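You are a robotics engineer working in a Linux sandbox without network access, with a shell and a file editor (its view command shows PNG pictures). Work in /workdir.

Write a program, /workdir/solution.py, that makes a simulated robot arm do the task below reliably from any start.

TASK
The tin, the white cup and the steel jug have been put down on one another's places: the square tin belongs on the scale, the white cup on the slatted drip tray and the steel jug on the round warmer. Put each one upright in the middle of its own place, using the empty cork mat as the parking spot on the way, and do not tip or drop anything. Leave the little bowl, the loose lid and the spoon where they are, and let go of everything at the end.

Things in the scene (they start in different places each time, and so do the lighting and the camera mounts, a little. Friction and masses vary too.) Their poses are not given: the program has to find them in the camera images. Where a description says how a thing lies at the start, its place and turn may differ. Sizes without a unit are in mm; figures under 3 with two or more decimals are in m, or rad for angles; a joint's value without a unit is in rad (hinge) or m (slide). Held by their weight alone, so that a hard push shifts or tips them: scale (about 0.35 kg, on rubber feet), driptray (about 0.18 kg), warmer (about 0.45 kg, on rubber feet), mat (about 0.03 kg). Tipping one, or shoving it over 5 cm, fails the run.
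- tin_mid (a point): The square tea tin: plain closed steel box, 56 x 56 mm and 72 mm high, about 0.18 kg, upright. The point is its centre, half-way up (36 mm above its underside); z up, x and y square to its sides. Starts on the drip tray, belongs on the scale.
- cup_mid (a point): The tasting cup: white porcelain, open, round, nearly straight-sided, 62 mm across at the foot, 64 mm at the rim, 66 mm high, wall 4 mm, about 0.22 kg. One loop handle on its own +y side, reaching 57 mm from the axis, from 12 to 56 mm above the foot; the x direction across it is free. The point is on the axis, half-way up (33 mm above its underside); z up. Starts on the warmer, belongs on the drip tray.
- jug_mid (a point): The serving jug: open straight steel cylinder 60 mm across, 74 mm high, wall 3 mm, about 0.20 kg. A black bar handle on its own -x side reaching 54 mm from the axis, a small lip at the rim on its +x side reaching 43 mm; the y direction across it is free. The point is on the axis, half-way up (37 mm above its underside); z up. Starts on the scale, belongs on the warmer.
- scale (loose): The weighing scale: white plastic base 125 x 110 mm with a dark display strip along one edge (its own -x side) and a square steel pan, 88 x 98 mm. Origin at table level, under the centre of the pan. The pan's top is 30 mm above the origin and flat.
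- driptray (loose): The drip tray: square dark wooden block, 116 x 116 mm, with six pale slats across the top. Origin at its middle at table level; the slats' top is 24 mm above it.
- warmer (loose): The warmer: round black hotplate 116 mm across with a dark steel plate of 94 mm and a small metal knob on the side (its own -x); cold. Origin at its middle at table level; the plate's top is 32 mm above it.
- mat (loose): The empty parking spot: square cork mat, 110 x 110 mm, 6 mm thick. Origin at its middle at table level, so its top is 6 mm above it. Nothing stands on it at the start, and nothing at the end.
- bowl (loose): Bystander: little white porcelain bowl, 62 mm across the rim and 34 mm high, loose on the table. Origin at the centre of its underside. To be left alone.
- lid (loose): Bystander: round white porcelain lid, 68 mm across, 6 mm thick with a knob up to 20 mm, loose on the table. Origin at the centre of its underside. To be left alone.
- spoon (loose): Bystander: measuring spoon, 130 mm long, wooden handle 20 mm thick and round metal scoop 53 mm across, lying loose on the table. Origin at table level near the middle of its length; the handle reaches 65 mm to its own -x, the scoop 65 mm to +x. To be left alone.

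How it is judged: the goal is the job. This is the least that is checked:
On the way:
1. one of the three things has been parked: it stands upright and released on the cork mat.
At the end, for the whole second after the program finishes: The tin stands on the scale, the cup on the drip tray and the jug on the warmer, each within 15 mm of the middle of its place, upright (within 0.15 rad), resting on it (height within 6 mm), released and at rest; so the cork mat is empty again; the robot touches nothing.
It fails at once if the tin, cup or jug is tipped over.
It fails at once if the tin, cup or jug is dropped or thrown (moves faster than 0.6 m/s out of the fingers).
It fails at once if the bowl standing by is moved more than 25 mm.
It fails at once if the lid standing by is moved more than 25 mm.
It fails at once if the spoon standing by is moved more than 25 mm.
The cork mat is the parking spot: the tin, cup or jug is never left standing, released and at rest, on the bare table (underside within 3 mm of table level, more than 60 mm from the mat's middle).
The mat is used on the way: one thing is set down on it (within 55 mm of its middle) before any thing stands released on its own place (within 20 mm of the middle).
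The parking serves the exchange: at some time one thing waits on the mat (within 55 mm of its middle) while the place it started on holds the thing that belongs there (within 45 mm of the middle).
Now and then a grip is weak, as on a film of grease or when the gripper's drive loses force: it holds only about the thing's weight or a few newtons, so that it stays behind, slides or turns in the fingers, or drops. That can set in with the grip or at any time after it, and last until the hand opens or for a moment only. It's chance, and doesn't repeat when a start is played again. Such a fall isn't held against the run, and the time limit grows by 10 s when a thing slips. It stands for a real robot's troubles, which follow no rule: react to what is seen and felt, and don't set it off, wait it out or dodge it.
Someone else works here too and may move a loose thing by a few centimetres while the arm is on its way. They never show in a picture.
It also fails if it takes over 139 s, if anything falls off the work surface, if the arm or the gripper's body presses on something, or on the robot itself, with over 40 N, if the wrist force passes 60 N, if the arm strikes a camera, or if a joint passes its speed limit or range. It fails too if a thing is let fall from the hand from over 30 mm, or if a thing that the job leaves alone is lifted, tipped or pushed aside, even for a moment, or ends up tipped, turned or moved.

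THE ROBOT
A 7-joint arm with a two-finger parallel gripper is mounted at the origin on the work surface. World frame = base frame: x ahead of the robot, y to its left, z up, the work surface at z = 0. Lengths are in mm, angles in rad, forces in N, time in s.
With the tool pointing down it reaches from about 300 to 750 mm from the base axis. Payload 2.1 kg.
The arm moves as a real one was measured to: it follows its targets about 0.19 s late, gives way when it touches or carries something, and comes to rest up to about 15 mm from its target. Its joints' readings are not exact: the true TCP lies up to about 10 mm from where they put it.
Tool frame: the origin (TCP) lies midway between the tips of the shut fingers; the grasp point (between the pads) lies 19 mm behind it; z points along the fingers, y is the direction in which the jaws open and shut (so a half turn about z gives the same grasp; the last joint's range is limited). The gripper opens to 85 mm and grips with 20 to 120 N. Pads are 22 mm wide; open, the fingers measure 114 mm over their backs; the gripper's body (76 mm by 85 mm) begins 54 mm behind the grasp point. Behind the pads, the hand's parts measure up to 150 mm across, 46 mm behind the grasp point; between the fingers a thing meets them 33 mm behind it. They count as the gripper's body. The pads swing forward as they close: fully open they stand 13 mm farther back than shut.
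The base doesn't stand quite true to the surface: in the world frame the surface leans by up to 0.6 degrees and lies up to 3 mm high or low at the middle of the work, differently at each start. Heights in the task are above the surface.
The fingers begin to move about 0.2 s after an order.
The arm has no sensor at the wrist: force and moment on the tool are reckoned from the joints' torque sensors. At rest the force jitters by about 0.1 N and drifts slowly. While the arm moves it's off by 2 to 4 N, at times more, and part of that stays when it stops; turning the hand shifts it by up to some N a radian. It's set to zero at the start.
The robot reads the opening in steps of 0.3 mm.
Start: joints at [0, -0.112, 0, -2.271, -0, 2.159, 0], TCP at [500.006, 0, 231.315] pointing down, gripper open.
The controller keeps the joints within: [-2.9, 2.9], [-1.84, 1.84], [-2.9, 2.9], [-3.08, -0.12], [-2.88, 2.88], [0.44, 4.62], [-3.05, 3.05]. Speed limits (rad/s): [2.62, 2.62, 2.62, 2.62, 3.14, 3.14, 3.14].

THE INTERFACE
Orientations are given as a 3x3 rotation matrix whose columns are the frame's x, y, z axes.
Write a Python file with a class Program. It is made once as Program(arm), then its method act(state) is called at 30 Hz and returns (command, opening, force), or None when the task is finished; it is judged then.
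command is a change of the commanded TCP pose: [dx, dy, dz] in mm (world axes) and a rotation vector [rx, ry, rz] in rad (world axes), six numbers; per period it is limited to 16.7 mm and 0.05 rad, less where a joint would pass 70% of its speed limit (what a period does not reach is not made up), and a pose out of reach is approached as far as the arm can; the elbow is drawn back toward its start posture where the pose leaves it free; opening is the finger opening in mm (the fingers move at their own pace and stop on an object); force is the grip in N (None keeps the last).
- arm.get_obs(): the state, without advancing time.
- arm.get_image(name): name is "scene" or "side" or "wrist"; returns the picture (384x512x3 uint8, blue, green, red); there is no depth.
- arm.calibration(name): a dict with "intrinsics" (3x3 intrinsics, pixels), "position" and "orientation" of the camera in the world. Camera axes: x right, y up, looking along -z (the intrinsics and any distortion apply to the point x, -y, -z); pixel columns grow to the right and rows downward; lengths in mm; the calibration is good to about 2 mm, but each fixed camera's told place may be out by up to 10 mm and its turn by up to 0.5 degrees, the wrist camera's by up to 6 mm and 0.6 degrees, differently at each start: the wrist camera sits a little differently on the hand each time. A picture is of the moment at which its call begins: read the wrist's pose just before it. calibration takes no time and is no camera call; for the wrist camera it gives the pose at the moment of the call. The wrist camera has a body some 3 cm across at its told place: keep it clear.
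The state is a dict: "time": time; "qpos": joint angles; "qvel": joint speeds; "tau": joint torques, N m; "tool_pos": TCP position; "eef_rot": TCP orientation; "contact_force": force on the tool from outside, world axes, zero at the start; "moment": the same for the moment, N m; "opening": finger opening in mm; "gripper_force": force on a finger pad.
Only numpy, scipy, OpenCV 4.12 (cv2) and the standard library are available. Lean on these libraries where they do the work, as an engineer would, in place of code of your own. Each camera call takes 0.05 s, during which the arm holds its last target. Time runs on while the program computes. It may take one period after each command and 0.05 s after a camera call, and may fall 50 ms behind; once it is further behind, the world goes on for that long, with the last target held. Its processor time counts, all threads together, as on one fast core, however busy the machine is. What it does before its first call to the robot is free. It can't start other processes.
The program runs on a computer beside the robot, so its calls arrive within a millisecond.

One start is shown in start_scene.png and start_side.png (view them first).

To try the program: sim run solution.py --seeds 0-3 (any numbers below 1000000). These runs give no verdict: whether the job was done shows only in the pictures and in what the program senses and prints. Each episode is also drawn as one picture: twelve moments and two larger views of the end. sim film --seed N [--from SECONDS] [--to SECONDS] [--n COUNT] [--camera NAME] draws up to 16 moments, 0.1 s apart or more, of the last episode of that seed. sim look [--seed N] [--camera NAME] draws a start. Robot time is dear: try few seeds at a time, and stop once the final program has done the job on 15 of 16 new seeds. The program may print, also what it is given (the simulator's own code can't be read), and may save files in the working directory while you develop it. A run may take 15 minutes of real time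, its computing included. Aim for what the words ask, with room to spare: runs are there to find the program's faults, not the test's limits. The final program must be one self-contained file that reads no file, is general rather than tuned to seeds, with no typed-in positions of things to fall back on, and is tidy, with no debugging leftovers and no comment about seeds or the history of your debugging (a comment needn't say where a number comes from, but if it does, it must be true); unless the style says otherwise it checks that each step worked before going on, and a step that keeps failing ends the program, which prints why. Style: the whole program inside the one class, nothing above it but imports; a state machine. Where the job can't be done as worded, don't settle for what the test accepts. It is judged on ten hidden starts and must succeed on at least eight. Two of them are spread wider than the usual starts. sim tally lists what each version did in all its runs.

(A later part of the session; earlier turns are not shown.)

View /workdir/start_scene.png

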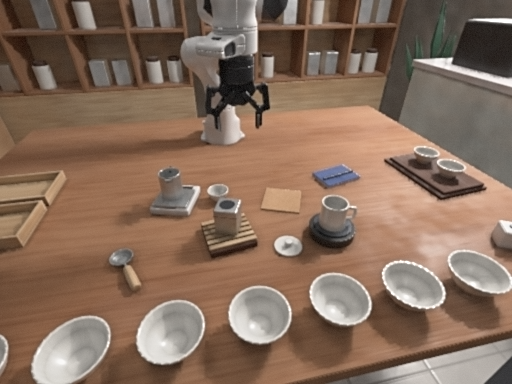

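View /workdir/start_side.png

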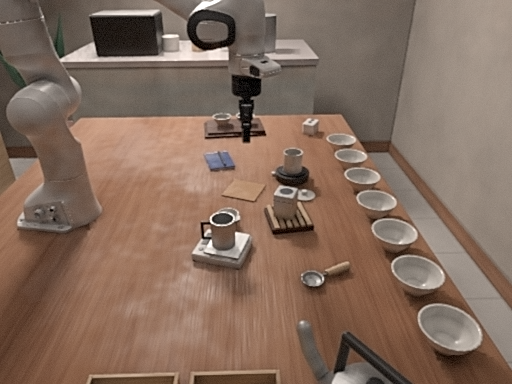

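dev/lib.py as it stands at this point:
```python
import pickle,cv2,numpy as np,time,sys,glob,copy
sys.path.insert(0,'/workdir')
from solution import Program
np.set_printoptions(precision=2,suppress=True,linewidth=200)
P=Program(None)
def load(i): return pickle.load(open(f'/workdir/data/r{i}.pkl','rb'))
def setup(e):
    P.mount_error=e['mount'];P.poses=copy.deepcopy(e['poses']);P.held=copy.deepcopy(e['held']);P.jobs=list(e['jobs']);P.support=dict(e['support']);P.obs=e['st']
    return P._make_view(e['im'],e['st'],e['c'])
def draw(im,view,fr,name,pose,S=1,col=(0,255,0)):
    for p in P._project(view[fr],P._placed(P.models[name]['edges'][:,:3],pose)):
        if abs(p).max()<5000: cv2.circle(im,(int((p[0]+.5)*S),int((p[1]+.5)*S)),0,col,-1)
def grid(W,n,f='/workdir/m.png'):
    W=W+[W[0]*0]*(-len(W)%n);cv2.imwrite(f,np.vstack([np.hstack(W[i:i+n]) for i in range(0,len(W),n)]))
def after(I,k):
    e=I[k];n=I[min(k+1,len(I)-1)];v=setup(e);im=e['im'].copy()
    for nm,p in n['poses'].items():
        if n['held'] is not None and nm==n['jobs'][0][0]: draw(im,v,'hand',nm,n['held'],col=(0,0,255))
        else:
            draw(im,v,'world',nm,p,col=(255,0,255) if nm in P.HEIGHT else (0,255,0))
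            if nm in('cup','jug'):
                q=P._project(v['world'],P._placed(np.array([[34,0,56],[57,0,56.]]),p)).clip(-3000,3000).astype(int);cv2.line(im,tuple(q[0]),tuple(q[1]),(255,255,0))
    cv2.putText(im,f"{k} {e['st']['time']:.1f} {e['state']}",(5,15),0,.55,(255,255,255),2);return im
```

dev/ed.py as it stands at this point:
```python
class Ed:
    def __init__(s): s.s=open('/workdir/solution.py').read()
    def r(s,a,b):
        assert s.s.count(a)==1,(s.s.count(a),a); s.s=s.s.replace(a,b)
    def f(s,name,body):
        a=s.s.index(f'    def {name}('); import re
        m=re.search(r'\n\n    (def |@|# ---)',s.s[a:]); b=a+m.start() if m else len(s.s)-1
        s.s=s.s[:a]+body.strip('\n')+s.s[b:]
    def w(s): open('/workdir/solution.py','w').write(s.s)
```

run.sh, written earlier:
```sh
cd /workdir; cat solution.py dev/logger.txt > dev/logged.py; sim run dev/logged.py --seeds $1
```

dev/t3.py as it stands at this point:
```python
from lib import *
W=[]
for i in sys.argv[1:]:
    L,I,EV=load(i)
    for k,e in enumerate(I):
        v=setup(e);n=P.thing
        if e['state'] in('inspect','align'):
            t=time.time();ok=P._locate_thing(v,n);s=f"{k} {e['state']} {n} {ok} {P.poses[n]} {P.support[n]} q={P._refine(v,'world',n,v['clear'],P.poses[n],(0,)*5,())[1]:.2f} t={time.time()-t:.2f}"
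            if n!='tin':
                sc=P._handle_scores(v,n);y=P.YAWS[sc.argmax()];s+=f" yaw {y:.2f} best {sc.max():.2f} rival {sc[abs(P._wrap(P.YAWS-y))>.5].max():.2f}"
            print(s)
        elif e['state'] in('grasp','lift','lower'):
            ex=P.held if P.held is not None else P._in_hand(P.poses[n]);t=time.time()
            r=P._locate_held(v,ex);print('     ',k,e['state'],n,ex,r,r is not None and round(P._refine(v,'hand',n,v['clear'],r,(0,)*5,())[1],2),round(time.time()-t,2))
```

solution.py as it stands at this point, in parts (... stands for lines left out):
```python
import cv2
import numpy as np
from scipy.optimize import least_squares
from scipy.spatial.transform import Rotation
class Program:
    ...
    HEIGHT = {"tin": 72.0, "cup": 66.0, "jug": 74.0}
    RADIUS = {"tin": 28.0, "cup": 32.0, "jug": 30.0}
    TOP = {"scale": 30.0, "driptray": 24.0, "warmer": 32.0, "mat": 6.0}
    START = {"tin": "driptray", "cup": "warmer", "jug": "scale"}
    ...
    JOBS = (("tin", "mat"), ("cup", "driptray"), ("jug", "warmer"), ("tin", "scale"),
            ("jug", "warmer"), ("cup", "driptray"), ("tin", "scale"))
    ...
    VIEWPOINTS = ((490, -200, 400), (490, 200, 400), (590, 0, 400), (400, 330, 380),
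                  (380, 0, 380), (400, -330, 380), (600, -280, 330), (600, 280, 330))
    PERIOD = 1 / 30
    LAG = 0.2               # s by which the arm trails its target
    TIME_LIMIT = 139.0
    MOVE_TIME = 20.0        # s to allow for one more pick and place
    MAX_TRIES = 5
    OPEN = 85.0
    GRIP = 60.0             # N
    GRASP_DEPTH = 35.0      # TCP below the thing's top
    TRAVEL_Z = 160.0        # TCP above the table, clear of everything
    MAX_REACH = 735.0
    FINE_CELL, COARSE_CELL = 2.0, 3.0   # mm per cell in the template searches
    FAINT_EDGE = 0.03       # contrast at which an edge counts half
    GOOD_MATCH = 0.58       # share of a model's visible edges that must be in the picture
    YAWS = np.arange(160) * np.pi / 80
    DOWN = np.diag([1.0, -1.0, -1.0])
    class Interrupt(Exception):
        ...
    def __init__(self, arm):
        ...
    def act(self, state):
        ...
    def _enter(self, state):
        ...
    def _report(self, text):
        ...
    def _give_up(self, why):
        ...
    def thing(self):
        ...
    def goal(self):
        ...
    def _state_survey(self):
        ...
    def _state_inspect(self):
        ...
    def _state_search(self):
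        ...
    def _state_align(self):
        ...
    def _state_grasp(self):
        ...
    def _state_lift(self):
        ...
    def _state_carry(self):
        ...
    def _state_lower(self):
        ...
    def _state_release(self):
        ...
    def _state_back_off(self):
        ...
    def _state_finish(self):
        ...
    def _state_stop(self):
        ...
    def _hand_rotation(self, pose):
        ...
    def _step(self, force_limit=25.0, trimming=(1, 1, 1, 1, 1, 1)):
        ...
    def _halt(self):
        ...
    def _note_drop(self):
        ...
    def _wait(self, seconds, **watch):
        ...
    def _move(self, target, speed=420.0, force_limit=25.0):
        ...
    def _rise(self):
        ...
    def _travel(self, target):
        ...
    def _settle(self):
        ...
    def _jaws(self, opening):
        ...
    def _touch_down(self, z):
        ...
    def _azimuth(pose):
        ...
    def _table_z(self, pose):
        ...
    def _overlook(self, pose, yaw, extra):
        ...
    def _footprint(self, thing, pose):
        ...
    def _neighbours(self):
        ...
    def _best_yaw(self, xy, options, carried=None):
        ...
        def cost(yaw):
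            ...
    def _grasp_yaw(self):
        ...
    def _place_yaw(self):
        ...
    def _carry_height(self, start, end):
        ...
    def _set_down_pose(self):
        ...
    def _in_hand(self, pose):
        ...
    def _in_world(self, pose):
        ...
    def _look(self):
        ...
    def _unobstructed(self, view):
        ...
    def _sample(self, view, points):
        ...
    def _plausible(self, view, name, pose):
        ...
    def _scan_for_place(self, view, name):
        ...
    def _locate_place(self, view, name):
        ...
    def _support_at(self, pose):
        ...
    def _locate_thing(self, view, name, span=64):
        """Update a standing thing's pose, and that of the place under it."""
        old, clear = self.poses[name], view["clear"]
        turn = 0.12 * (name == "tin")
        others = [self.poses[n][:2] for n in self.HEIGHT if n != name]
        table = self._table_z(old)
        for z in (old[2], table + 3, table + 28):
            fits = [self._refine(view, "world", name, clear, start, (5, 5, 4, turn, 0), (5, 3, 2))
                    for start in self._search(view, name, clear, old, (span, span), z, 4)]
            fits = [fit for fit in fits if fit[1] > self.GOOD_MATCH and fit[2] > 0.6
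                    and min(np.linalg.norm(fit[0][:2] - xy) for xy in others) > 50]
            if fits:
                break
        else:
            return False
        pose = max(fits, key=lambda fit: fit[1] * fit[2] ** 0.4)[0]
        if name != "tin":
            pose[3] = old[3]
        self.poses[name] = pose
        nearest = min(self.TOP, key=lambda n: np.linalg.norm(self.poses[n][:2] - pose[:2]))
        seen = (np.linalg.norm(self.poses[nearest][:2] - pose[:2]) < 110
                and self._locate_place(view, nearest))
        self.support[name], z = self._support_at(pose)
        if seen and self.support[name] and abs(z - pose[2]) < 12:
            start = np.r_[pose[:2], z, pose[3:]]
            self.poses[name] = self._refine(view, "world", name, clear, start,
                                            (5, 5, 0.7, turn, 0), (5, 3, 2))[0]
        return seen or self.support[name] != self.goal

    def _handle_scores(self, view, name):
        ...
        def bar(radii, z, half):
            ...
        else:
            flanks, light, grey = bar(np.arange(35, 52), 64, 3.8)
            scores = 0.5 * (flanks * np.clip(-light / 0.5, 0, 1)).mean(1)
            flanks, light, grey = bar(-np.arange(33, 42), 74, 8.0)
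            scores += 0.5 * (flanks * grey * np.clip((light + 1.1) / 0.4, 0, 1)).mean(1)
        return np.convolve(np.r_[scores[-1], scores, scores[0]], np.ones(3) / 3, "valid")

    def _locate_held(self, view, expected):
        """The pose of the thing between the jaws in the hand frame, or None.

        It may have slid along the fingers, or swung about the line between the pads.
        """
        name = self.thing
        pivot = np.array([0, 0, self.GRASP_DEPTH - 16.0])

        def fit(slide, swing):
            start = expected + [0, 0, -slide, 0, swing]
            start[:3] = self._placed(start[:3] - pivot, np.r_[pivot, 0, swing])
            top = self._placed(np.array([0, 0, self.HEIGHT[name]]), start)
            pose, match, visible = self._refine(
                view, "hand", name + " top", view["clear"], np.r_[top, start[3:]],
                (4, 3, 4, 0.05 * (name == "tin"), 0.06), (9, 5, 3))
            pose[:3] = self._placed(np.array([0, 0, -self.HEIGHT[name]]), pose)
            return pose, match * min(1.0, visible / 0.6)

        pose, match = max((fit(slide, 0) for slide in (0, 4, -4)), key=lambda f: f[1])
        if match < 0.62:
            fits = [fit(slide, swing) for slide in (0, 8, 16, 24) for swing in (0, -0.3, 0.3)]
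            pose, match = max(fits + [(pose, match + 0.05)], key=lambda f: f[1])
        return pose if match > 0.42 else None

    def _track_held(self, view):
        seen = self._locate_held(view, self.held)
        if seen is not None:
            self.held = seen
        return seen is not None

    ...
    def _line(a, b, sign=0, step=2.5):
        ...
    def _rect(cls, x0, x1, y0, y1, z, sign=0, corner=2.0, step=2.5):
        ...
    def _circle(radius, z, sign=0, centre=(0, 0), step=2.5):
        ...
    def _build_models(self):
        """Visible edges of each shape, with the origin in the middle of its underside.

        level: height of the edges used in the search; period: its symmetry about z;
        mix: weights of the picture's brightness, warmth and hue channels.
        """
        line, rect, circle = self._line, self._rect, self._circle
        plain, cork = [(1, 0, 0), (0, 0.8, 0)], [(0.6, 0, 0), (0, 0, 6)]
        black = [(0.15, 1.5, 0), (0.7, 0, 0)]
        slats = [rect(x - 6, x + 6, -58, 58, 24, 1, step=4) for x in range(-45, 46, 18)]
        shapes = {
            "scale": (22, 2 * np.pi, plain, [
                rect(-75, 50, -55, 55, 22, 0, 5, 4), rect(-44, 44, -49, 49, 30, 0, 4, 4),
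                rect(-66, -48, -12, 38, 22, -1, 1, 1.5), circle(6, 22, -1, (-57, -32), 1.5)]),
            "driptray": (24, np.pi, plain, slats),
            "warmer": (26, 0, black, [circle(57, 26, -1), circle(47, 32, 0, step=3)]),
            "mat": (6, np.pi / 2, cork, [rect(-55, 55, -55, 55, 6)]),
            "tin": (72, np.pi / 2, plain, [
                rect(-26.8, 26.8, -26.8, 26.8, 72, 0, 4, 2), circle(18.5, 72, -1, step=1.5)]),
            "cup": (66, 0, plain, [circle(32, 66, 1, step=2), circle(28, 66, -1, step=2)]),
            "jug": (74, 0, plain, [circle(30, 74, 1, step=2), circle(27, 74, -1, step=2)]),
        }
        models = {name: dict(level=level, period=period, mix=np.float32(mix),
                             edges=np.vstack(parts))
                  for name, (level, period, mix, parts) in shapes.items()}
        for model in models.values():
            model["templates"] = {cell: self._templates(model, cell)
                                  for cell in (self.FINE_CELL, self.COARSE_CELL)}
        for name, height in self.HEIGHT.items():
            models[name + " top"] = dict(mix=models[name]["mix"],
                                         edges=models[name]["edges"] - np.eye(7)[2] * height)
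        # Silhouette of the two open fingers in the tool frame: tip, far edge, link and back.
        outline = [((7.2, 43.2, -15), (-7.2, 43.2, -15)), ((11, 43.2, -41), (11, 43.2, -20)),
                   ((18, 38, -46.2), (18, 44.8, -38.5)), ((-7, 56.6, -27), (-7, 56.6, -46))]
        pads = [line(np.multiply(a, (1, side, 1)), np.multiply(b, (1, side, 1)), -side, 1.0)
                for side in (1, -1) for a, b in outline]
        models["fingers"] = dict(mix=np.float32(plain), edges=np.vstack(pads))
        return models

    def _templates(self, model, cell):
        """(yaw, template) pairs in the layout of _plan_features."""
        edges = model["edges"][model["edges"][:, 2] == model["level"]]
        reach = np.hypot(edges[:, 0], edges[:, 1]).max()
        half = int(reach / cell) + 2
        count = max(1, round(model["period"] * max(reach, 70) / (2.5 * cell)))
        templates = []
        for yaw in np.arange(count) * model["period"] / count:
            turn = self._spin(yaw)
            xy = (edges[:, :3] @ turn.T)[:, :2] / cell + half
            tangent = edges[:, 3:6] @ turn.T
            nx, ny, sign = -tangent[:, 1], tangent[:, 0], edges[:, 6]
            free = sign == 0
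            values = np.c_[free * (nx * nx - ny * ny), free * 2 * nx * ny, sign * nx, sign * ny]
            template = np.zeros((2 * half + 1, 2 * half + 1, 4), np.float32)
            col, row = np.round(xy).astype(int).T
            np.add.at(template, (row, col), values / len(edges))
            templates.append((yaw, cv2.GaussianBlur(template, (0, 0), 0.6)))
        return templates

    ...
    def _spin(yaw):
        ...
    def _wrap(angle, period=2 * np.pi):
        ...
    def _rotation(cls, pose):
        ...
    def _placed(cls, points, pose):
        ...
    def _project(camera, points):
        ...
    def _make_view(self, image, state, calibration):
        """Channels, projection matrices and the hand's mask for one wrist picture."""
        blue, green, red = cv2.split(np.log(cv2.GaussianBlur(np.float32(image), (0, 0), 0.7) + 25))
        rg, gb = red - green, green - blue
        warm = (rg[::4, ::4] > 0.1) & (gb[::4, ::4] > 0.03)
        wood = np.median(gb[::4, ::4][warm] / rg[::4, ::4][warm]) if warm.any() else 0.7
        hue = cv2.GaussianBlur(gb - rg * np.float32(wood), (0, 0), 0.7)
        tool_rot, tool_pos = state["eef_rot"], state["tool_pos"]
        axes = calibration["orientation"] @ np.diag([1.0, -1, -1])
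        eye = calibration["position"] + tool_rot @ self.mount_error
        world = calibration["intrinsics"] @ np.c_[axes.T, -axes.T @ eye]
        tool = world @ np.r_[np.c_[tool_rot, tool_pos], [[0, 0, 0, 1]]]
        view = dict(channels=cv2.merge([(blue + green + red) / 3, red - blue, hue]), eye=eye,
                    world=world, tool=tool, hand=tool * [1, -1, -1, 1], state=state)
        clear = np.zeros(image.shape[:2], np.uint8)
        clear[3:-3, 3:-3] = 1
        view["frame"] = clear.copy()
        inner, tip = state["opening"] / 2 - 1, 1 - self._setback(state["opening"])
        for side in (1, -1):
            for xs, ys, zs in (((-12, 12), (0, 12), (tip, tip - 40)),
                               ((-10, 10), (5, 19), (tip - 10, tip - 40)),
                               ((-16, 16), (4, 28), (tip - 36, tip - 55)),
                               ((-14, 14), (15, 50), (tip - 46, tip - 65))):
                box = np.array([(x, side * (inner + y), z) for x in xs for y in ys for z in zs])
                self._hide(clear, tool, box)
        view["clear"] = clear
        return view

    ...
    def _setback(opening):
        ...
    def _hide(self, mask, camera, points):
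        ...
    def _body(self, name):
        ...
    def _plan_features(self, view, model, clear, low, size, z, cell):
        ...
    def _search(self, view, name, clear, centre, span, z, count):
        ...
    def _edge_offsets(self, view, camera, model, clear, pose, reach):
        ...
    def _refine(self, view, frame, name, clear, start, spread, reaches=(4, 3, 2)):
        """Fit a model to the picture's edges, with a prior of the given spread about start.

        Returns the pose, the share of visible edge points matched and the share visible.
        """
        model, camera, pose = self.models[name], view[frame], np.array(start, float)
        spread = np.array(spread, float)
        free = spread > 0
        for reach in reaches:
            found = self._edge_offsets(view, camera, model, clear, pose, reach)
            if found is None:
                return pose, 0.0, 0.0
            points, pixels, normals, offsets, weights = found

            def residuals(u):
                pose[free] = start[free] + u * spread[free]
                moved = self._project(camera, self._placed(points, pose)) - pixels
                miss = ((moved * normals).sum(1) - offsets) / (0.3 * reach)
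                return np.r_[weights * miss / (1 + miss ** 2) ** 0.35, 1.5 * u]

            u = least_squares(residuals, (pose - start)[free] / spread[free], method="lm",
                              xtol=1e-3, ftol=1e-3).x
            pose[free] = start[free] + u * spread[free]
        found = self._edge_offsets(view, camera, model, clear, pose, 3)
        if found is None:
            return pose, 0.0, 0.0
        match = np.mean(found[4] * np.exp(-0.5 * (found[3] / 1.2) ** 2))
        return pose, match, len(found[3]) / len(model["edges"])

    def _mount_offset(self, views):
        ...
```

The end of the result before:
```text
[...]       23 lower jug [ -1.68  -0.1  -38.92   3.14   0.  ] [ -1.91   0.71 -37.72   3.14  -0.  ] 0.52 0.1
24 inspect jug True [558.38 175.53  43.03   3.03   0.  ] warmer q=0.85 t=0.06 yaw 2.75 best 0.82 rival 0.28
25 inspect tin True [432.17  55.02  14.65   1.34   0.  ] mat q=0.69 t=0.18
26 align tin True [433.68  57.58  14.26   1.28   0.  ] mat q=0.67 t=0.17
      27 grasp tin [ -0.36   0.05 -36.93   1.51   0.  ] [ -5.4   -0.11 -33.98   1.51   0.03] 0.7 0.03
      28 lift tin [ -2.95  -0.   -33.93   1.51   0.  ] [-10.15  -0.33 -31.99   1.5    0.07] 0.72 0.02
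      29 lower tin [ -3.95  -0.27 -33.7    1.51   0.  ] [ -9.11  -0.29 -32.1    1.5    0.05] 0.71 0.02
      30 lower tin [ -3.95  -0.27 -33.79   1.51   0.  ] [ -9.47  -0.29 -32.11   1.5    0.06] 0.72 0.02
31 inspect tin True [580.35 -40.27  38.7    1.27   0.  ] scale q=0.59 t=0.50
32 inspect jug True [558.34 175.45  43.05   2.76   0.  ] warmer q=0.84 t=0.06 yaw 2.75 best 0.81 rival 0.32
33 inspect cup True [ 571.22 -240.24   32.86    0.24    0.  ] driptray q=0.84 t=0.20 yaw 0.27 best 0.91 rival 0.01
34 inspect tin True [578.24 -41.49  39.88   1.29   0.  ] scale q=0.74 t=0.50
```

```bash
cd /workdir; cat > dev/t4.py <<'E'
from lib import *
W=[]
for i,ks in (('654617466705',(4,5,8,22,15)),('819817786704',(4,8,25,29,31,34,18,21,22,23))):
    L,I,EV=load(i)
    for k in ks:
        e=I[k];v=setup(e);n=P.thing
        if P.held is None: P._locate_thing(v,n);fr='world';p=P.poses[n]
        else:
            fr='hand';p=P.held.copy()
            if n=='tin':p[3]=np.pi/2
            p=P._refine(v,fr,n,v['clear'],p,(3,3,3,0,0),(6,3,2))[0]
        R=P._rotation(p);M=np.r_[np.c_[R[:,0]/5,R[:,1]/5,p[:3]+R@[-38,-38,P.HEIGHT[n]]],[[0,0,1]]]
        o=cv2.warpPerspective(e['im'],v[fr]@M,(380,380),flags=cv2.INTER_CUBIC|cv2.WARP_INVERSE_MAP)
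        for q in P.models[n]['edges'][::2]: cv2.circle(o,(int(190+q[0]*5),int(190+q[1]*5)),1,(0,255,0),-1)
        W.append(o)
grid(W,5)
E
python3 dev/t4.py
```

View /workdir/m.png

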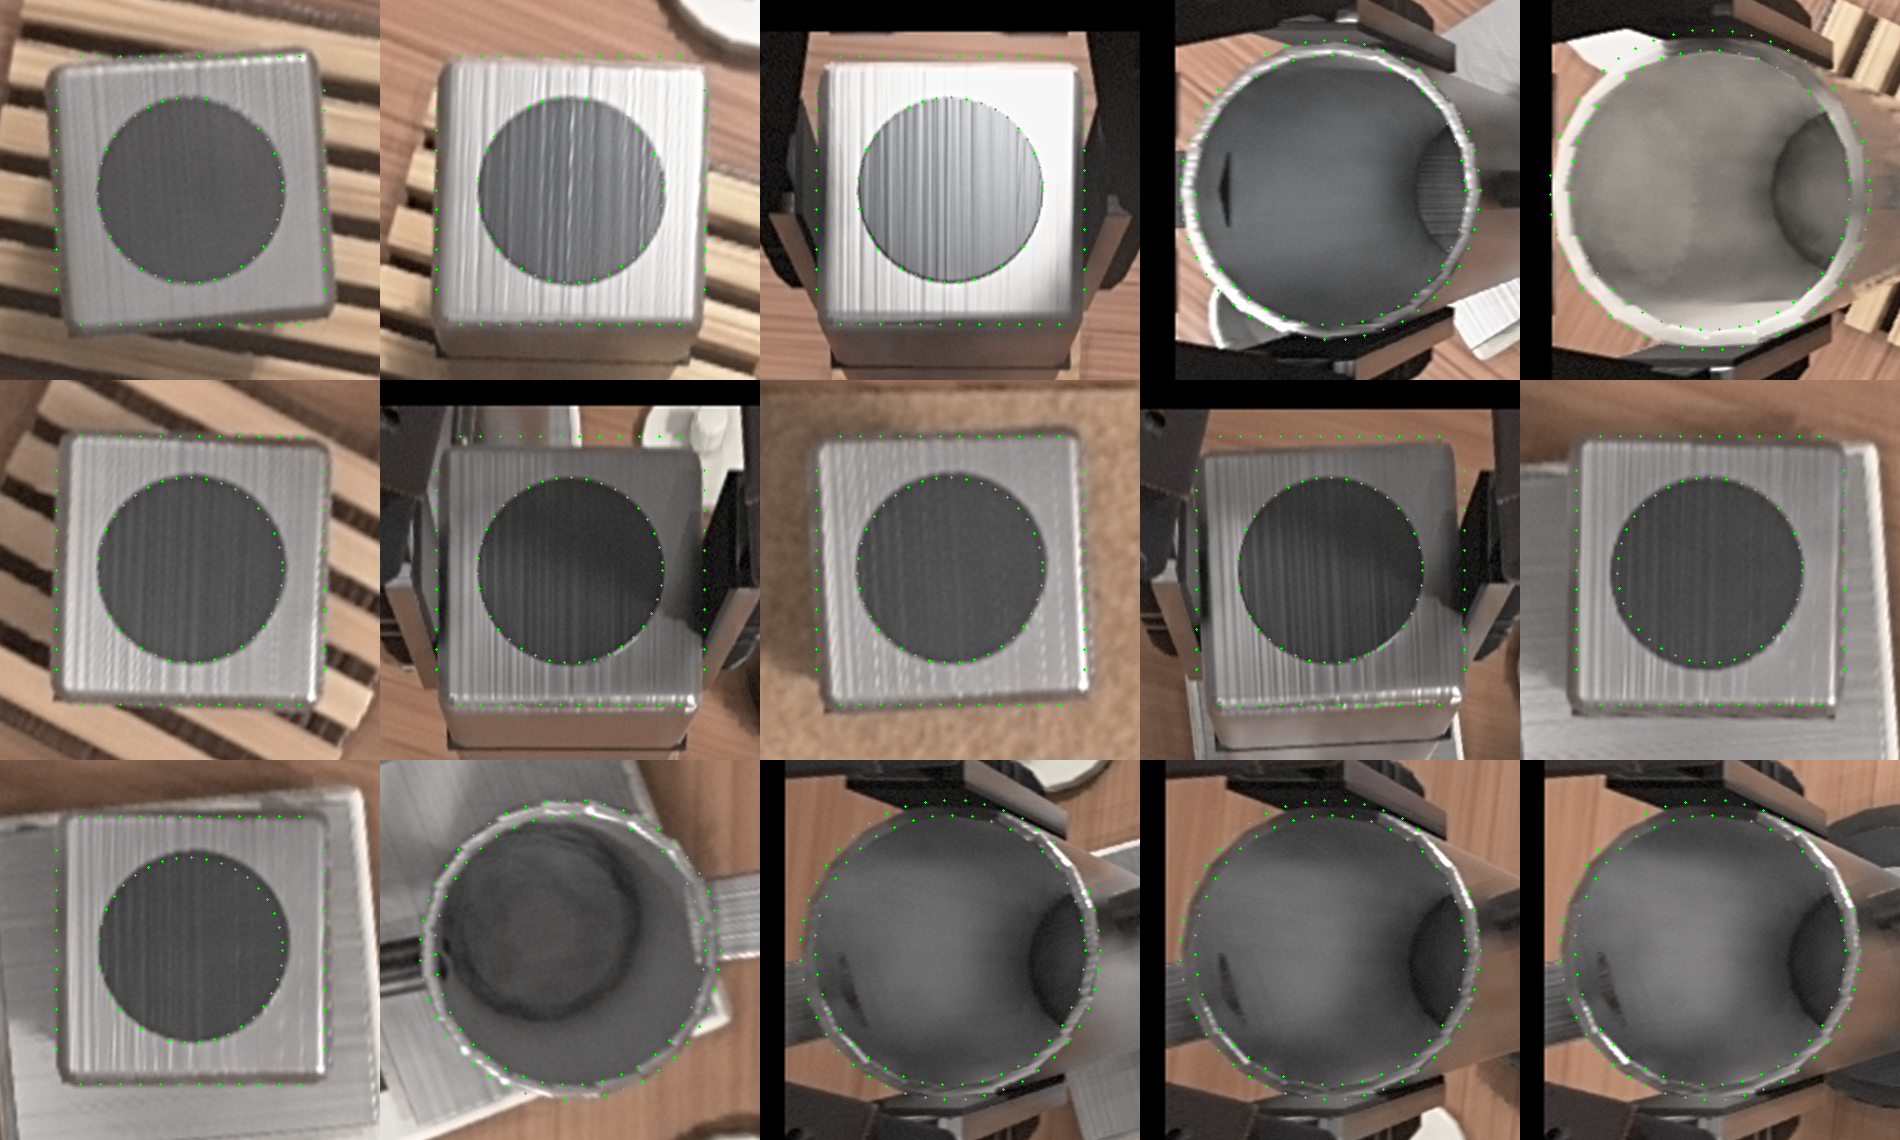

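```bash
cd /workdir; cat > dev/e2.py <<'E'
from ed import Ed
e=Ed()
e.r("black = [(0.15, 1.5, 0), (0.7, 0, 0)]","black, pale = [(0.15, 1.5, 0), (0.7, 0, 0)], [(1, -1.5, 0), (0, 1, 0)]")
e.r('"tin": (72, np.pi / 2, plain','"tin": (72, np.pi / 2, pale')
e.r('(66, 0, plain','(66, 0, pale');e.r('(74, 0, plain','(74, 0, pale')
e.r("rect(-26.8, 26.8, -26.8, 26.8, 72, 0, 4, 2), circle(18.5, 72, -1","rect(-27, 27, -27, 27, 70.5, 0, 4, 2), circle(18.7, 72.4, -1")
e.r('edges = model["edges"][model["edges"][:, 2] == model["level"]]','edges = model["edges"][np.abs(model["edges"][:, 2] - model["level"]) < 3]')
e.r('''        match = np.mean(found[4] * np.exp(-0.5 * (found[3] / 1.2) ** 2))
''','''        depth = camera[2] @ np.r_[self._placed(found[0].mean(0), pose), 1]
        tolerance = max(1.2, 0.7 * view["focal"] / depth)
        match = np.mean(found[4] * np.exp(-0.5 * (found[3] / tolerance) ** 2))
''')
e.r('hand=tool * [1, -1, -1, 1], state=state)','hand=tool * [1, -1, -1, 1],\n                    focal=calibration["intrinsics"][0, 0])')
e.f("_locate_held",'''
    def _locate_held(self, view, expected):
        """The pose of the thing between the jaws in the hand frame, or None.

        It may have slid along the fingers, or swung about the line between the pads.
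        """
        name = self.thing
        up, pivot = np.array([0, 0, self.HEIGHT[name]]), np.array([0, 0, 19.0])

        def fit(slide, swing, play):
            start = expected + [0, 0, -slide, 0, swing]
            start[:3] = self._placed(start[:3] - pivot, np.r_[pivot, 0, swing])
            start[:3] = self._placed(up, start)
            pose, match, visible = self._refine(view, "hand", name + " top", view["clear"],
                                                start, (4, 3, 4, 0, play), (10, 6, 3))
            pose[:3] = self._placed(-up, pose)
            return pose, match * min(1.0, visible / 0.6)

        pose, match = max((fit(slide, 0, 0) for slide in (0, 4, -4)), key=lambda f: f[1])
        if match < 0.68:
            fits = [fit(slide, swing, 0.12) for slide in (0, 7, 14, 22)
                    for swing in (0, -0.2, 0.2, -0.4, 0.4)]
            pose, match = max(fits + [(pose, match + 0.08)], key=lambda f: f[1])
        return pose if match > 0.5 else None
''')
e.r('''        self.support[name], z = self._support_at(pose)
        if seen and self.support[name] and abs(z - pose[2]) < 12:
            start = np.r_[pose[:2], z, pose[3:]]
            self.poses[name] = self._refine(view, "world", name, clear, start,
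                                            (5, 5, 0.7, turn, 0), (5, 3, 2))[0]
''','''        self.support[name], z = self._support_at(pose)
        if not (seen and self.support[name] and abs(z - pose[2]) < 12):
            z = pose[2]
        fits = [self._refine(view, "world", name, clear, np.r_[pose[:2], z, pose[3] + d, 0],
                             (5, 5, 1, turn, 0), (5, 3, 2)) for d in {-turn, 0, turn}]
        self.poses[name] = max(fits, key=lambda fit: fit[1])[0]
''')
e.w()
E
python3 dev/e2.py; sed -i "s/ex=P.held if P.held is not None else P._in_hand(P.poses\[n\]);/ex=P.held if P.held is not None else P._in_hand(P.poses[n]);ex[3]=0 if P.held is not None else ex[3];/" dev/t3.py;  python3 dev/t3.py 654617466705 819817786704
```

```text
4 inspect tin True [558.79 125.01  30.24   1.32   0.  ] driptray q=0.80 t=0.28
5 align tin True [558.01 126.56  31.17   1.22   0.  ] driptray q=0.81 t=0.27
      6 grasp tin [ -0.79  -0.5  -35.12   1.47   0.  ] [ -2.03   0.06 -34.91   1.47   0.  ] 0.84 0.02
      7 lift tin [ -1.01  -0.   -35.68   0.     0.  ] [ -2.31  -0.24 -34.97   0.     0.  ] 0.87 0.02
      8 lower tin [ -2.54  -0.28 -34.35   0.     0.  ] [ -2.55  -0.21 -34.53   0.     0.  ] 0.89 0.02
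      9 lower tin [ -2.58  -0.25 -34.25   0.     0.  ] [ -2.55  -0.19 -34.53   0.     0.  ] 0.87 0.02
10 inspect tin True [574.73 336.83  11.36   1.57   0.  ] mat q=0.77 t=0.20
11 inspect cup True [686.   -53.91  36.72   0.     0.  ] warmer q=0.94 t=0.06 yaw 1.88 best 0.83 rival 0.10
12 align cup True [686.16 -52.44  37.23   1.88   0.  ] warmer q=0.90 t=0.06 yaw 1.88 best 0.91 rival 0.27
      13 grasp cup [ -0.6   -1.29 -29.15   3.14   0.  ] [ -0.8   -1.04 -28.89   3.14   0.  ] 0.81 0.02
      14 lift cup [ -0.79  -0.   -28.89   0.     0.  ] [ -0.56   0.14 -30.55   0.     0.  ] 0.87 0.01
      15 lower cup [ -0.5    0.17 -30.65   0.     0.  ] [ -0.71   0.13 -30.01   0.     0.  ] 0.78 0.02
      16 lower cup [ -0.75   0.15 -29.98   0.     0.  ] [ -0.74   0.18 -29.93   0.     0.  ] 0.77 0.02
17 inspect cup True [566.54 128.79  28.52   2.68   0.  ] driptray q=0.89 t=0.21 yaw 2.67 best 0.92 rival 0.03
18 inspect cup True [568.07 128.41  29.04   1.84   0.  ] driptray q=0.92 t=0.21 yaw 2.71 best 0.87 rival 0.03
19 inspect jug True [ 554.82 -353.41   35.82    0.      0.  ] scale q=0.74 t=0.48 yaw 4.08 best 0.81 rival 0.34
20 align jug True [ 554.82 -352.68   35.59    4.08    0.  ] scale q=0.85 t=0.47 yaw 4.08 best 0.74 rival 0.37
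      21 grasp jug [ -0.05  -1.44 -39.43   3.14   0.  ] [ -0.46  -0.96 -37.79   3.14   0.  ] 0.85 0.02
      22 lift jug [  4.22  -0.   -42.56   0.     0.  ] [ -0.71  -0.24 -37.42   0.     0.  ] 0.84 0.02
      23 lower jug [  4.99  -0.68 -42.7    0.     0.  ] [ -0.29  -0.3  -37.95   0.     0.  ] 0.93 0.02
      24 lower jug [ -0.16  -0.28 -38.08   0.     0.  ] [ -0.31  -0.28 -37.96   0.     0.  ] 0.93 0.01
25 inspect jug True [686.33 -63.27  37.54   3.68   0.  ] warmer q=0.89 t=0.06 yaw 3.69 best 0.76 rival 0.22
26 inspect jug True [686.37 -63.79  36.94   3.8    0.  ] warmer q=0.93 t=0.06 yaw 3.69 best 0.70 rival 0.19
28 inspect jug True [685.72 -63.37  37.24   3.56   0.  ] warmer q=0.90 t=0.06 yaw 3.69 best 0.75 rival 0.20
29 inspect jug True [686.59 -63.77  37.3    3.8    0.  ] warmer q=0.94 t=0.06 yaw 3.69 best 0.68 rival 0.18
31 inspect jug True [685.7  -63.38  37.39   3.8    0.  ] warmer q=0.90 t=0.06 yaw 3.69 best 0.76 rival 0.21
32 inspect jug True [686.58 -63.83  37.35   3.8    0.  ] warmer q=0.94 t=0.06 yaw 3.69 best 0.70 rival 0.20
34 inspect jug True [685.72 -63.4   37.4    5.76   0.  ] warmer q=0.90 t=0.06 yaw 3.65 best 0.76 rival 0.21
35 inspect jug True [686.59 -63.83  37.33   3.8    0.  ] warmer q=0.94 t=0.06 yaw 3.69 best 0.71 rival 0.20
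4 inspect tin True [ 569.88 -242.28   34.66    1.24    0.  ] driptray q=0.77 t=0.27
5 align tin True [ 568.62 -240.34   36.49    1.31    0.  ] driptray q=0.81 t=0.27
      6 grasp tin [ -0.16   0.09 -38.38   1.62   0.  ] [ -0.98   0.68 -38.85   1.62   0.  ] 0.85 0.02
      7 lift tin [ -0.7    0.   -38.48   0.     0.  ] [ -0.87  -0.2  -38.04   0.     0.  ] 0.89 0.02
      8 lower tin [ -1.31  -0.29 -36.89   0.     0.  ] [ -0.82  -0.27 -37.93   0.     0.  ] 0.89 0.02
      9 lower tin [ -1.33  -0.36 -36.75   0.     0.  ] [ -0.78  -0.27 -37.96   0.     0.  ] 0.93 0.02
10 inspect tin True [432.28  55.26  15.72   1.22   0.  ] mat q=0.78 t=0.20
11 inspect cup True [562.52 178.15  43.31   0.     0.  ] warmer q=0.91 t=0.06 yaw 1.06 best 0.96 rival 0.20
12 align cup True [563.55 179.38  43.49   1.08   0.  ] warmer q=0.88 t=0.06 yaw 1.06 best 0.74 rival 0.50
      13 grasp cup [ -0.78   0.77 -29.54  -0.     0.  ] [ -1.23   1.57 -28.85  -0.     0.  ] 0.8 0.02
      14 lift cup [ -1.23   0.   -28.86   0.     0.  ] [ -1.25   0.3  -29.92   0.     0.  ] 0.85 0.01
      15 lower cup [ -1.16   0.37 -30.01   0.     0.  ] [ -0.91   0.41 -30.52   0.     0.  ] 0.89 0.01
      16 lower cup [ -0.87   0.43 -30.58   0.     0.  ] [ -0.93   0.38 -30.48   0.     0.  ] 0.89 0.01
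17 inspect cup True [ 572.21 -240.74   33.05    0.28    0.  ] driptray q=0.88 t=0.20 yaw 0.24 best 0.93 rival 0.01
18 inspect jug True [585.25 -36.35  39.77   0.     0.  ] scale q=0.72 t=0.45 yaw 2.95 best 0.73 rival 0.32
19 align jug True [585.28 -35.1   39.55   3.04   0.  ] scale q=0.74 t=0.46 yaw 2.95 best 0.87 rival 0.24
      20 grasp jug [ -0.98  -0.45 -37.71   3.14   0.  ] [ -1.57   0.49 -36.94   3.14   0.  ] 0.72 0.02
      21 lift jug [ -1.53   0.   -37.14   0.     0.  ] [ -2.04   0.16 -38.17   0.     0.  ] 0.71 0.02
      22 lower jug [ -1.82  -0.06 -38.69   0.     0.  ] [ -2.1    0.27 -37.86   0.     0.  ] 0.68 0.02
      23 lower jug [ -1.68  -0.1  -38.92   0.     0.  ] [ -2.11   0.44 -37.81   0.     0.  ] 0.69 0.02
24 inspect jug True [558.38 175.53  43.09   3.03   0.  ] warmer q=0.85 t=0.06 yaw 2.75 best 0.82 rival 0.28
25 inspect tin True [432.47  54.94  14.35   1.33   0.  ] mat q=0.77 t=0.20
26 align tin True [431.96  57.17  16.99   1.35   0.  ] mat q=0.80 t=0.19
      27 grasp tin [ -0.36   0.05 -36.93   1.51   0.  ] [ -3.98  -0.04 -33.09   1.51   0.  ] 0.88 0.02
      28 lift tin [ -2.95  -0.   -33.93   0.     0.  ] [ -3.79  -0.22 -34.53   0.     0.  ] 0.86 0.02
      29 lower tin [ -3.95  -0.27 -33.7    0.     0.  ] [ -3.86  -0.19 -34.44   0.     0.  ] 0.84 0.02
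      30 lower tin [ -3.95  -0.27 -33.79   0.     0.  ] [ -3.77  -0.19 -34.53   0.     0.  ] 0.85 0.02
31 inspect tin True [579.07 -40.77  41.24   1.21   0.  ] scale q=0.75 t=0.54
32 inspect jug True [558.34 175.46  43.13   2.76   0.  ] warmer q=0.84 t=0.06 yaw 2.75 best 0.81 rival 0.32
33 inspect cup True [ 571.21 -240.27   32.61    0.24    0.  ] driptray q=0.87 t=0.21 yaw 0.27 best 0.91 rival 0.01
34 inspect tin True [578.45 -41.5   39.76   1.3    0.  ] scale q=0.77 t=0.58
```

```bash
cd /workdir; cat > dev/e3.py <<'E'
from ed import Ed
e=Ed()
e.r('''        fits = [self._refine(view, "world", name, clear, np.r_[pose[:2], z, pose[3] + d, 0],
                             (5, 5, 1, turn, 0), (5, 3, 2)) for d in {-turn, 0, turn}]
        self.poses[name] = max(fits, key=lambda fit: fit[1])[0]
''','''        self.poses[name] = self._refine(view, "world", name, clear, np.r_[pose[:2], z, pose[3:]],
                                        (5, 5, 1, turn, 0), (5, 3, 2))[0]
''')
e.f("_state_inspect",'''
    def _state_inspect(self):
        """Look straight down on the job's thing: is the job done, or must it be moved?"""
        thing, goal = self.jobs[0]
        for extra, yaw in ((0, self.reference[3]), (50, self._azimuth(self.poses[thing]) + 0.6),
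                           (20, self._azimuth(self.poses[thing]) - 0.8)):
            yield from self._travel(self._overlook(self.poses[thing], yaw, extra))
            yield from self._wait(0.35)
            view = self._look()
            if not self._locate_thing(view, thing):
                if extra:
                    break
                continue
            error = np.linalg.norm(self.poses[thing][:2] - self.poses[goal][:2])
            if self.support[thing] == goal and error < self._tolerance():
                self._report(f"the {thing} stands on the {goal}, {error:.1f} mm from the middle")
                self.jobs.pop(0)
                self.tries = self.searches = 0
                return "inspect" if self.jobs else "finish"
            if thing == "tin" or self._locate_handle(view, thing):
                self.tries += 1
                if self.tries > self.MAX_TRIES:
                    return self._give_up(f"the {thing} is not on the {goal} after "
                                         f"{self.MAX_TRIES} tries")
                return "align"
        return "search"
''')
e.f("_state_align",'''
    def _state_align(self):
        """Bring the open jaws over the thing and see that it is still there."""
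        thing = self.thing
        aim = self.poses[thing].copy()
        yield from self._travel(np.r_[aim[:2], aim[2] + self.HEIGHT[thing] + 14,
                                      self._grasp_yaw(), 0])
        yield from self._settle()
        if (self._locate_thing(self._look(), thing)
                and np.linalg.norm(self.poses[thing][:2] - aim[:2]) < 8):
            return "grasp"
        self._report(f"the {thing} has been moved")
        return "inspect"
''')
e.r('''        self.held = seen * [1, 0, 1, 1, 0]
''','''        self.held = np.array([seen[0], 0, seen[2], seen[3] * (thing != "tin"), 0])
''')
e.r("[0, 0, 16, 0, 0], speed=60)","[0, 0, 22, 0, 0], speed=70)")
e.r('''            self._track_held(view)
''','''            gap = 14 if self._track_held(view) else 14 + self.GRASP_DEPTH
''')
e.r('''            gap = self.obs["tool_pos"] - target[:3]
            if np.linalg.norm(gap[:2]) < 4 and gap[2] < 22:
''','''            off = self.obs["tool_pos"] - target[:3]
            if np.linalg.norm(off[:2]) < 6 and off[2] < gap + 10 and (
                    abs(target[4] - self.reference[4]) < 0.08):
''')
e.r('''            if np.linalg.norm(gap[:2]) > 20:
                above = max(self.reference[2], target[2] + 14)
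''','''            if np.linalg.norm(off[:2]) > 20:
                above = max(self.reference[2], target[2] + gap)
''')
e.r("target + [0, 0, 14, 0, 0], speed=150","target + [0, 0, gap, 0, 0], speed=150")
e.r('''        yield from self._jaws(self.OPEN)
        yield from self._rise()
''','''        yield from self._jaws(self.OPEN)
        yield from self._move(self.reference + [0, 0, 40, 0, 0], speed=90, force_limit=None)
        yield from self._rise()
''')
e.r('np.linalg.norm(obs["contact_force"]) > force_limit','np.linalg.norm(obs["contact_force"] - self.free_force) > force_limit')
e.r('''        start = self.reference.copy()
        change''','''        start, self.free_force = self.reference.copy(), self.obs["contact_force"]
        change''')
e.r('''        self.history = []
        self.state''','''        self.free_force = np.zeros(3)    # force reading at the start of the current move
        self.history = []                # recent (time, reference, measured position)
        self.state''')
e.r('''        self.history.append((now, self.reference.copy()))''','''        self.history.append((now, self.reference.copy(), obs["tool_pos"]))''')
e.r('''        recent = np.ptp([h[1] for h in self.history], axis=0) * [1, 1, 1, 100, 100]
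        calm = 1 / (1 + (np.linalg.norm(recent * [1, 1, 0.3, 1, 1]) / 15) ** 2)
''','''        recent = np.ptp([h[1] for h in self.history], axis=0) * [1, 1, 1, 100, 100]
        drift = obs["tool_pos"] - self.history[0][2]
        stir = np.linalg.norm(np.r_[recent * [1, 1, 0.3, 1, 1], drift[:2]])
        calm = 1 / (1 + (stir / 15) ** 2)
''')
e.r("for at most about 1.5 s","for at most about a second")
e.r("for _ in range(40):","for _ in range(28):")
e.r('error < 1.5 and np.abs(self.obs["qvel"]).max() < 0.04','error < 2.5 and np.abs(self.obs["qvel"]).max() < 0.04')
e.f("_neighbours",'''
    def _neighbours(self):
        """Discs (x, y, radius) that cover the other two things, wherever their handles point."""
        return np.array([(*self.poses[name][:2], 40 if name == "tin" else 57)
                         for name in self.HEIGHT if name != self.thing])
''')
e.r("max(0, 35 - room) / 5","max(0, 25 - room) / 5")
e.r("62 if room > 115 else 130","62 if room > 105 else 130")
e.r('''    def _table_z(self''','''    def _tolerance(self):
        """How far from the middle a thing may stand before it is picked up again."""
        if self.goal == "mat":
            return 25.0
        moves_left = max(1, len(self.jobs) - 3)
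        hurried = self.obs["time"] + moves_left * self.MOVE_TIME + 8 > self.TIME_LIMIT
        return 13.0 if hurried or self.tries > 2 else 8.0

    def _table_z(self''')
e.r('''    def _handle_scores(self, view, name):
        """For each of YAWS, how well the picture shows the cup's or jug's handle there."""''','''    def _locate_handle(self, view, name):
        """Turn the pose of the cup or the jug so that its x axis points along the handle."""''')
e.r('''        return np.convolve(np.r_[scores[-1], scores, scores[0]], np.ones(3) / 3, "valid")''','''        scores = np.convolve(np.r_[scores[-1], scores, scores[0]], np.ones(3) / 3, "valid")
        yaw = self.YAWS[scores.argmax()]
        rival = scores[np.abs(self._wrap(self.YAWS - yaw, np.pi)) > 0.5].max()
        if scores.max() < max(0.35, rival + 0.15):
            return False
        pose[3] = yaw
        return True''')
e.w()
E
python3 dev/e3.py; sh dev/run.sh 1-6
```

```text
seed 1: ran (85.58 s, 5.37 s of it while the program computed)
  peaks (forces smoothed over 0.04 s; joint_speed as a share of its limit): {'wrist_N': 8.52, 'joint_speed': 0.4}
  printed:
    log 1646066410985
     19.4 s: the tin stands on the mat, 3.6 mm from the middle
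     37.0 s: the cup stands on the driptray, 2.6 mm from the middle
     55.4 s: the jug stands on the warmer, 2.8 mm from the middle
     77.1 s: the tin stands on the scale, 0.8 mm from the middle
     79.3 s: the jug stands on the warmer, 2.8 mm from the middle
     80.8 s: the cup stands on the driptray, 2.3 mm from the middle
     83.5 s: the tin stands on the scale, 0.9 mm from the middle
     84.2 s: done
seed 2: ran (80.01 s, 5.16 s of it while the program computed)
  peaks (forces smoothed over 0.04 s; joint_speed as a share of its limit): {'wrist_N': 9.14, 'joint_speed': 0.47}; upsets: ['mat was moved 19 mm at 14.1 s']
  printed:
    log 7270392510986
     15.5 s: the mat has been moved
     21.1 s: the tin stands on the mat, 3.3 mm from the middle
     38.4 s: the cup stands on the driptray, 2.7 mm from the middle
     55.5 s: the jug stands on the warmer, 1.7 mm from the middle
     73.2 s: the tin stands on the scale, 6.2 mm from the middle
     75.1 s: the jug stands on the warmer, 1.6 mm from the middle
     76.4 s: the cup stands on the driptray, 2.5 mm from the middle
     78.0 s: the tin stands on the scale, 6.3 mm from the middle
     78.7 s: done
seed 3: ran (89.25 s, 5.45 s of it while the program computed)
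  peaks (forces smoothed over 0.04 s; joint_speed as a share of its limit): {'wrist_N': 9.45, 'joint_speed': 0.4}; upsets: ['mat was moved 25 mm at 15.4 s']
  printed:
    log 3667300010990
     16.9 s: the mat has been moved
     24.0 s: the tin stands on the mat, 2.7 mm from the middle
     44.5 s: the cup stands on the driptray, 3.3 mm from the middle
     62.7 s: the jug stands on the warmer, 3.1 mm from the middle
     80.5 s: the tin stands on the scale, 5.4 mm from the middle
     83.7 s: the jug stands on the warmer, 3.2 mm from the middle
     85.7 s: the cup stands on the driptray, 3.4 mm from the middle
     87.2 s: the tin stands on the scale, 4.9 mm from the middle
     87.9 s: done
seed 4: ran (89.25 s, 5.5 s of it while the program computed)
  peaks (forces smoothed over 0.04 s; joint_speed as a share of its limit): {'wrist_N': 9.32, 'joint_speed': 0.43}
  printed:
    log 1142102310988
     19.6 s: the tin stands on the mat, 5.4 mm from the middle
     36.5 s: the cup stands on the driptray, 2.2 mm from the middle
     60.6 s: the jug stands on the warmer, 3.0 mm from the middle
     78.1 s: the tin stands on the scale, 4.7 mm from the middle
     82.5 s: the jug stands on the warmer, 3.1 mm from the middle
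     84.0 s: the cup stands on the driptray, 2.2 mm from the middle
     87.1 s: the tin stands on the scale, 4.7 mm from the middle
     87.9 s: done
seed 5: ran (89.59 s, 6.36 s of it while the program computed)
  peaks (forces smoothed over 0.04 s; joint_speed as a share of its limit): {'wrist_N': 10.49, 'joint_speed': 0.53}
  printed:
    log 9103727417696
     24.0 s: the tin stands on the mat, 3.2 mm from the middle
     39.3 s: the cup stands on the driptray, 1.8 mm from the middle
     65.0 s: the jug stands on the warmer, 2.9 mm from the middle
     80.7 s: the tin stands on the scale, 4.3 mm from the middle
     83.6 s: the jug stands on the warmer, 3.0 mm from the middle
     84.9 s: the cup stands on the driptray, 2.1 mm from the middle
     87.5 s: the tin stands on the scale, 4.5 mm from the middle
     88.2 s: done
seed 6: ran (114.11 s, 6.59 s of it while the program computed)
  peaks (forces smoothed over 0.04 s; joint_speed as a share of its limit): {'wrist_N': 9.89, 'joint_speed': 0.42}
  printed:
    log 8855688517741
      9.4 s: the driptray has been moved
     21.2 s: the tin stands on the mat, 2.3 mm from the middle
     42.6 s: the driptray has been moved
     49.1 s: the driptray has been moved
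     55.7 s: the driptray has been moved
     68.3 s: the cup stands on the driptray, 1.3 mm from the middle
     85.1 s: the jug stands on the warmer, 3.8 mm from the middle
    104.7 s: the tin stands on the scale, 3.9 mm from the middle
    106.8 s: the jug stands on the warmer, 3.8 mm from the middle
    110.0 s: the cup stands on the driptray, 1.2 mm from the middle
    112.0 s: the tin stands on the scale, 3.6 mm from the middle
    112.7 s: done
seed 1 drawn, picture: /workdir/pics/film_13_1.png
seed 2 drawn, picture: /workdir/pics/film_13_2.png
seed 3 drawn, picture: /workdir/pics/film_13_3.png
seed 4 drawn, picture: /workdir/pics/film_13_4.png
seed 5 drawn, picture: /workdir/pics/film_13_5.png
seed 6 drawn, picture: /workdir/pics/film_13_6.png
6 run
```

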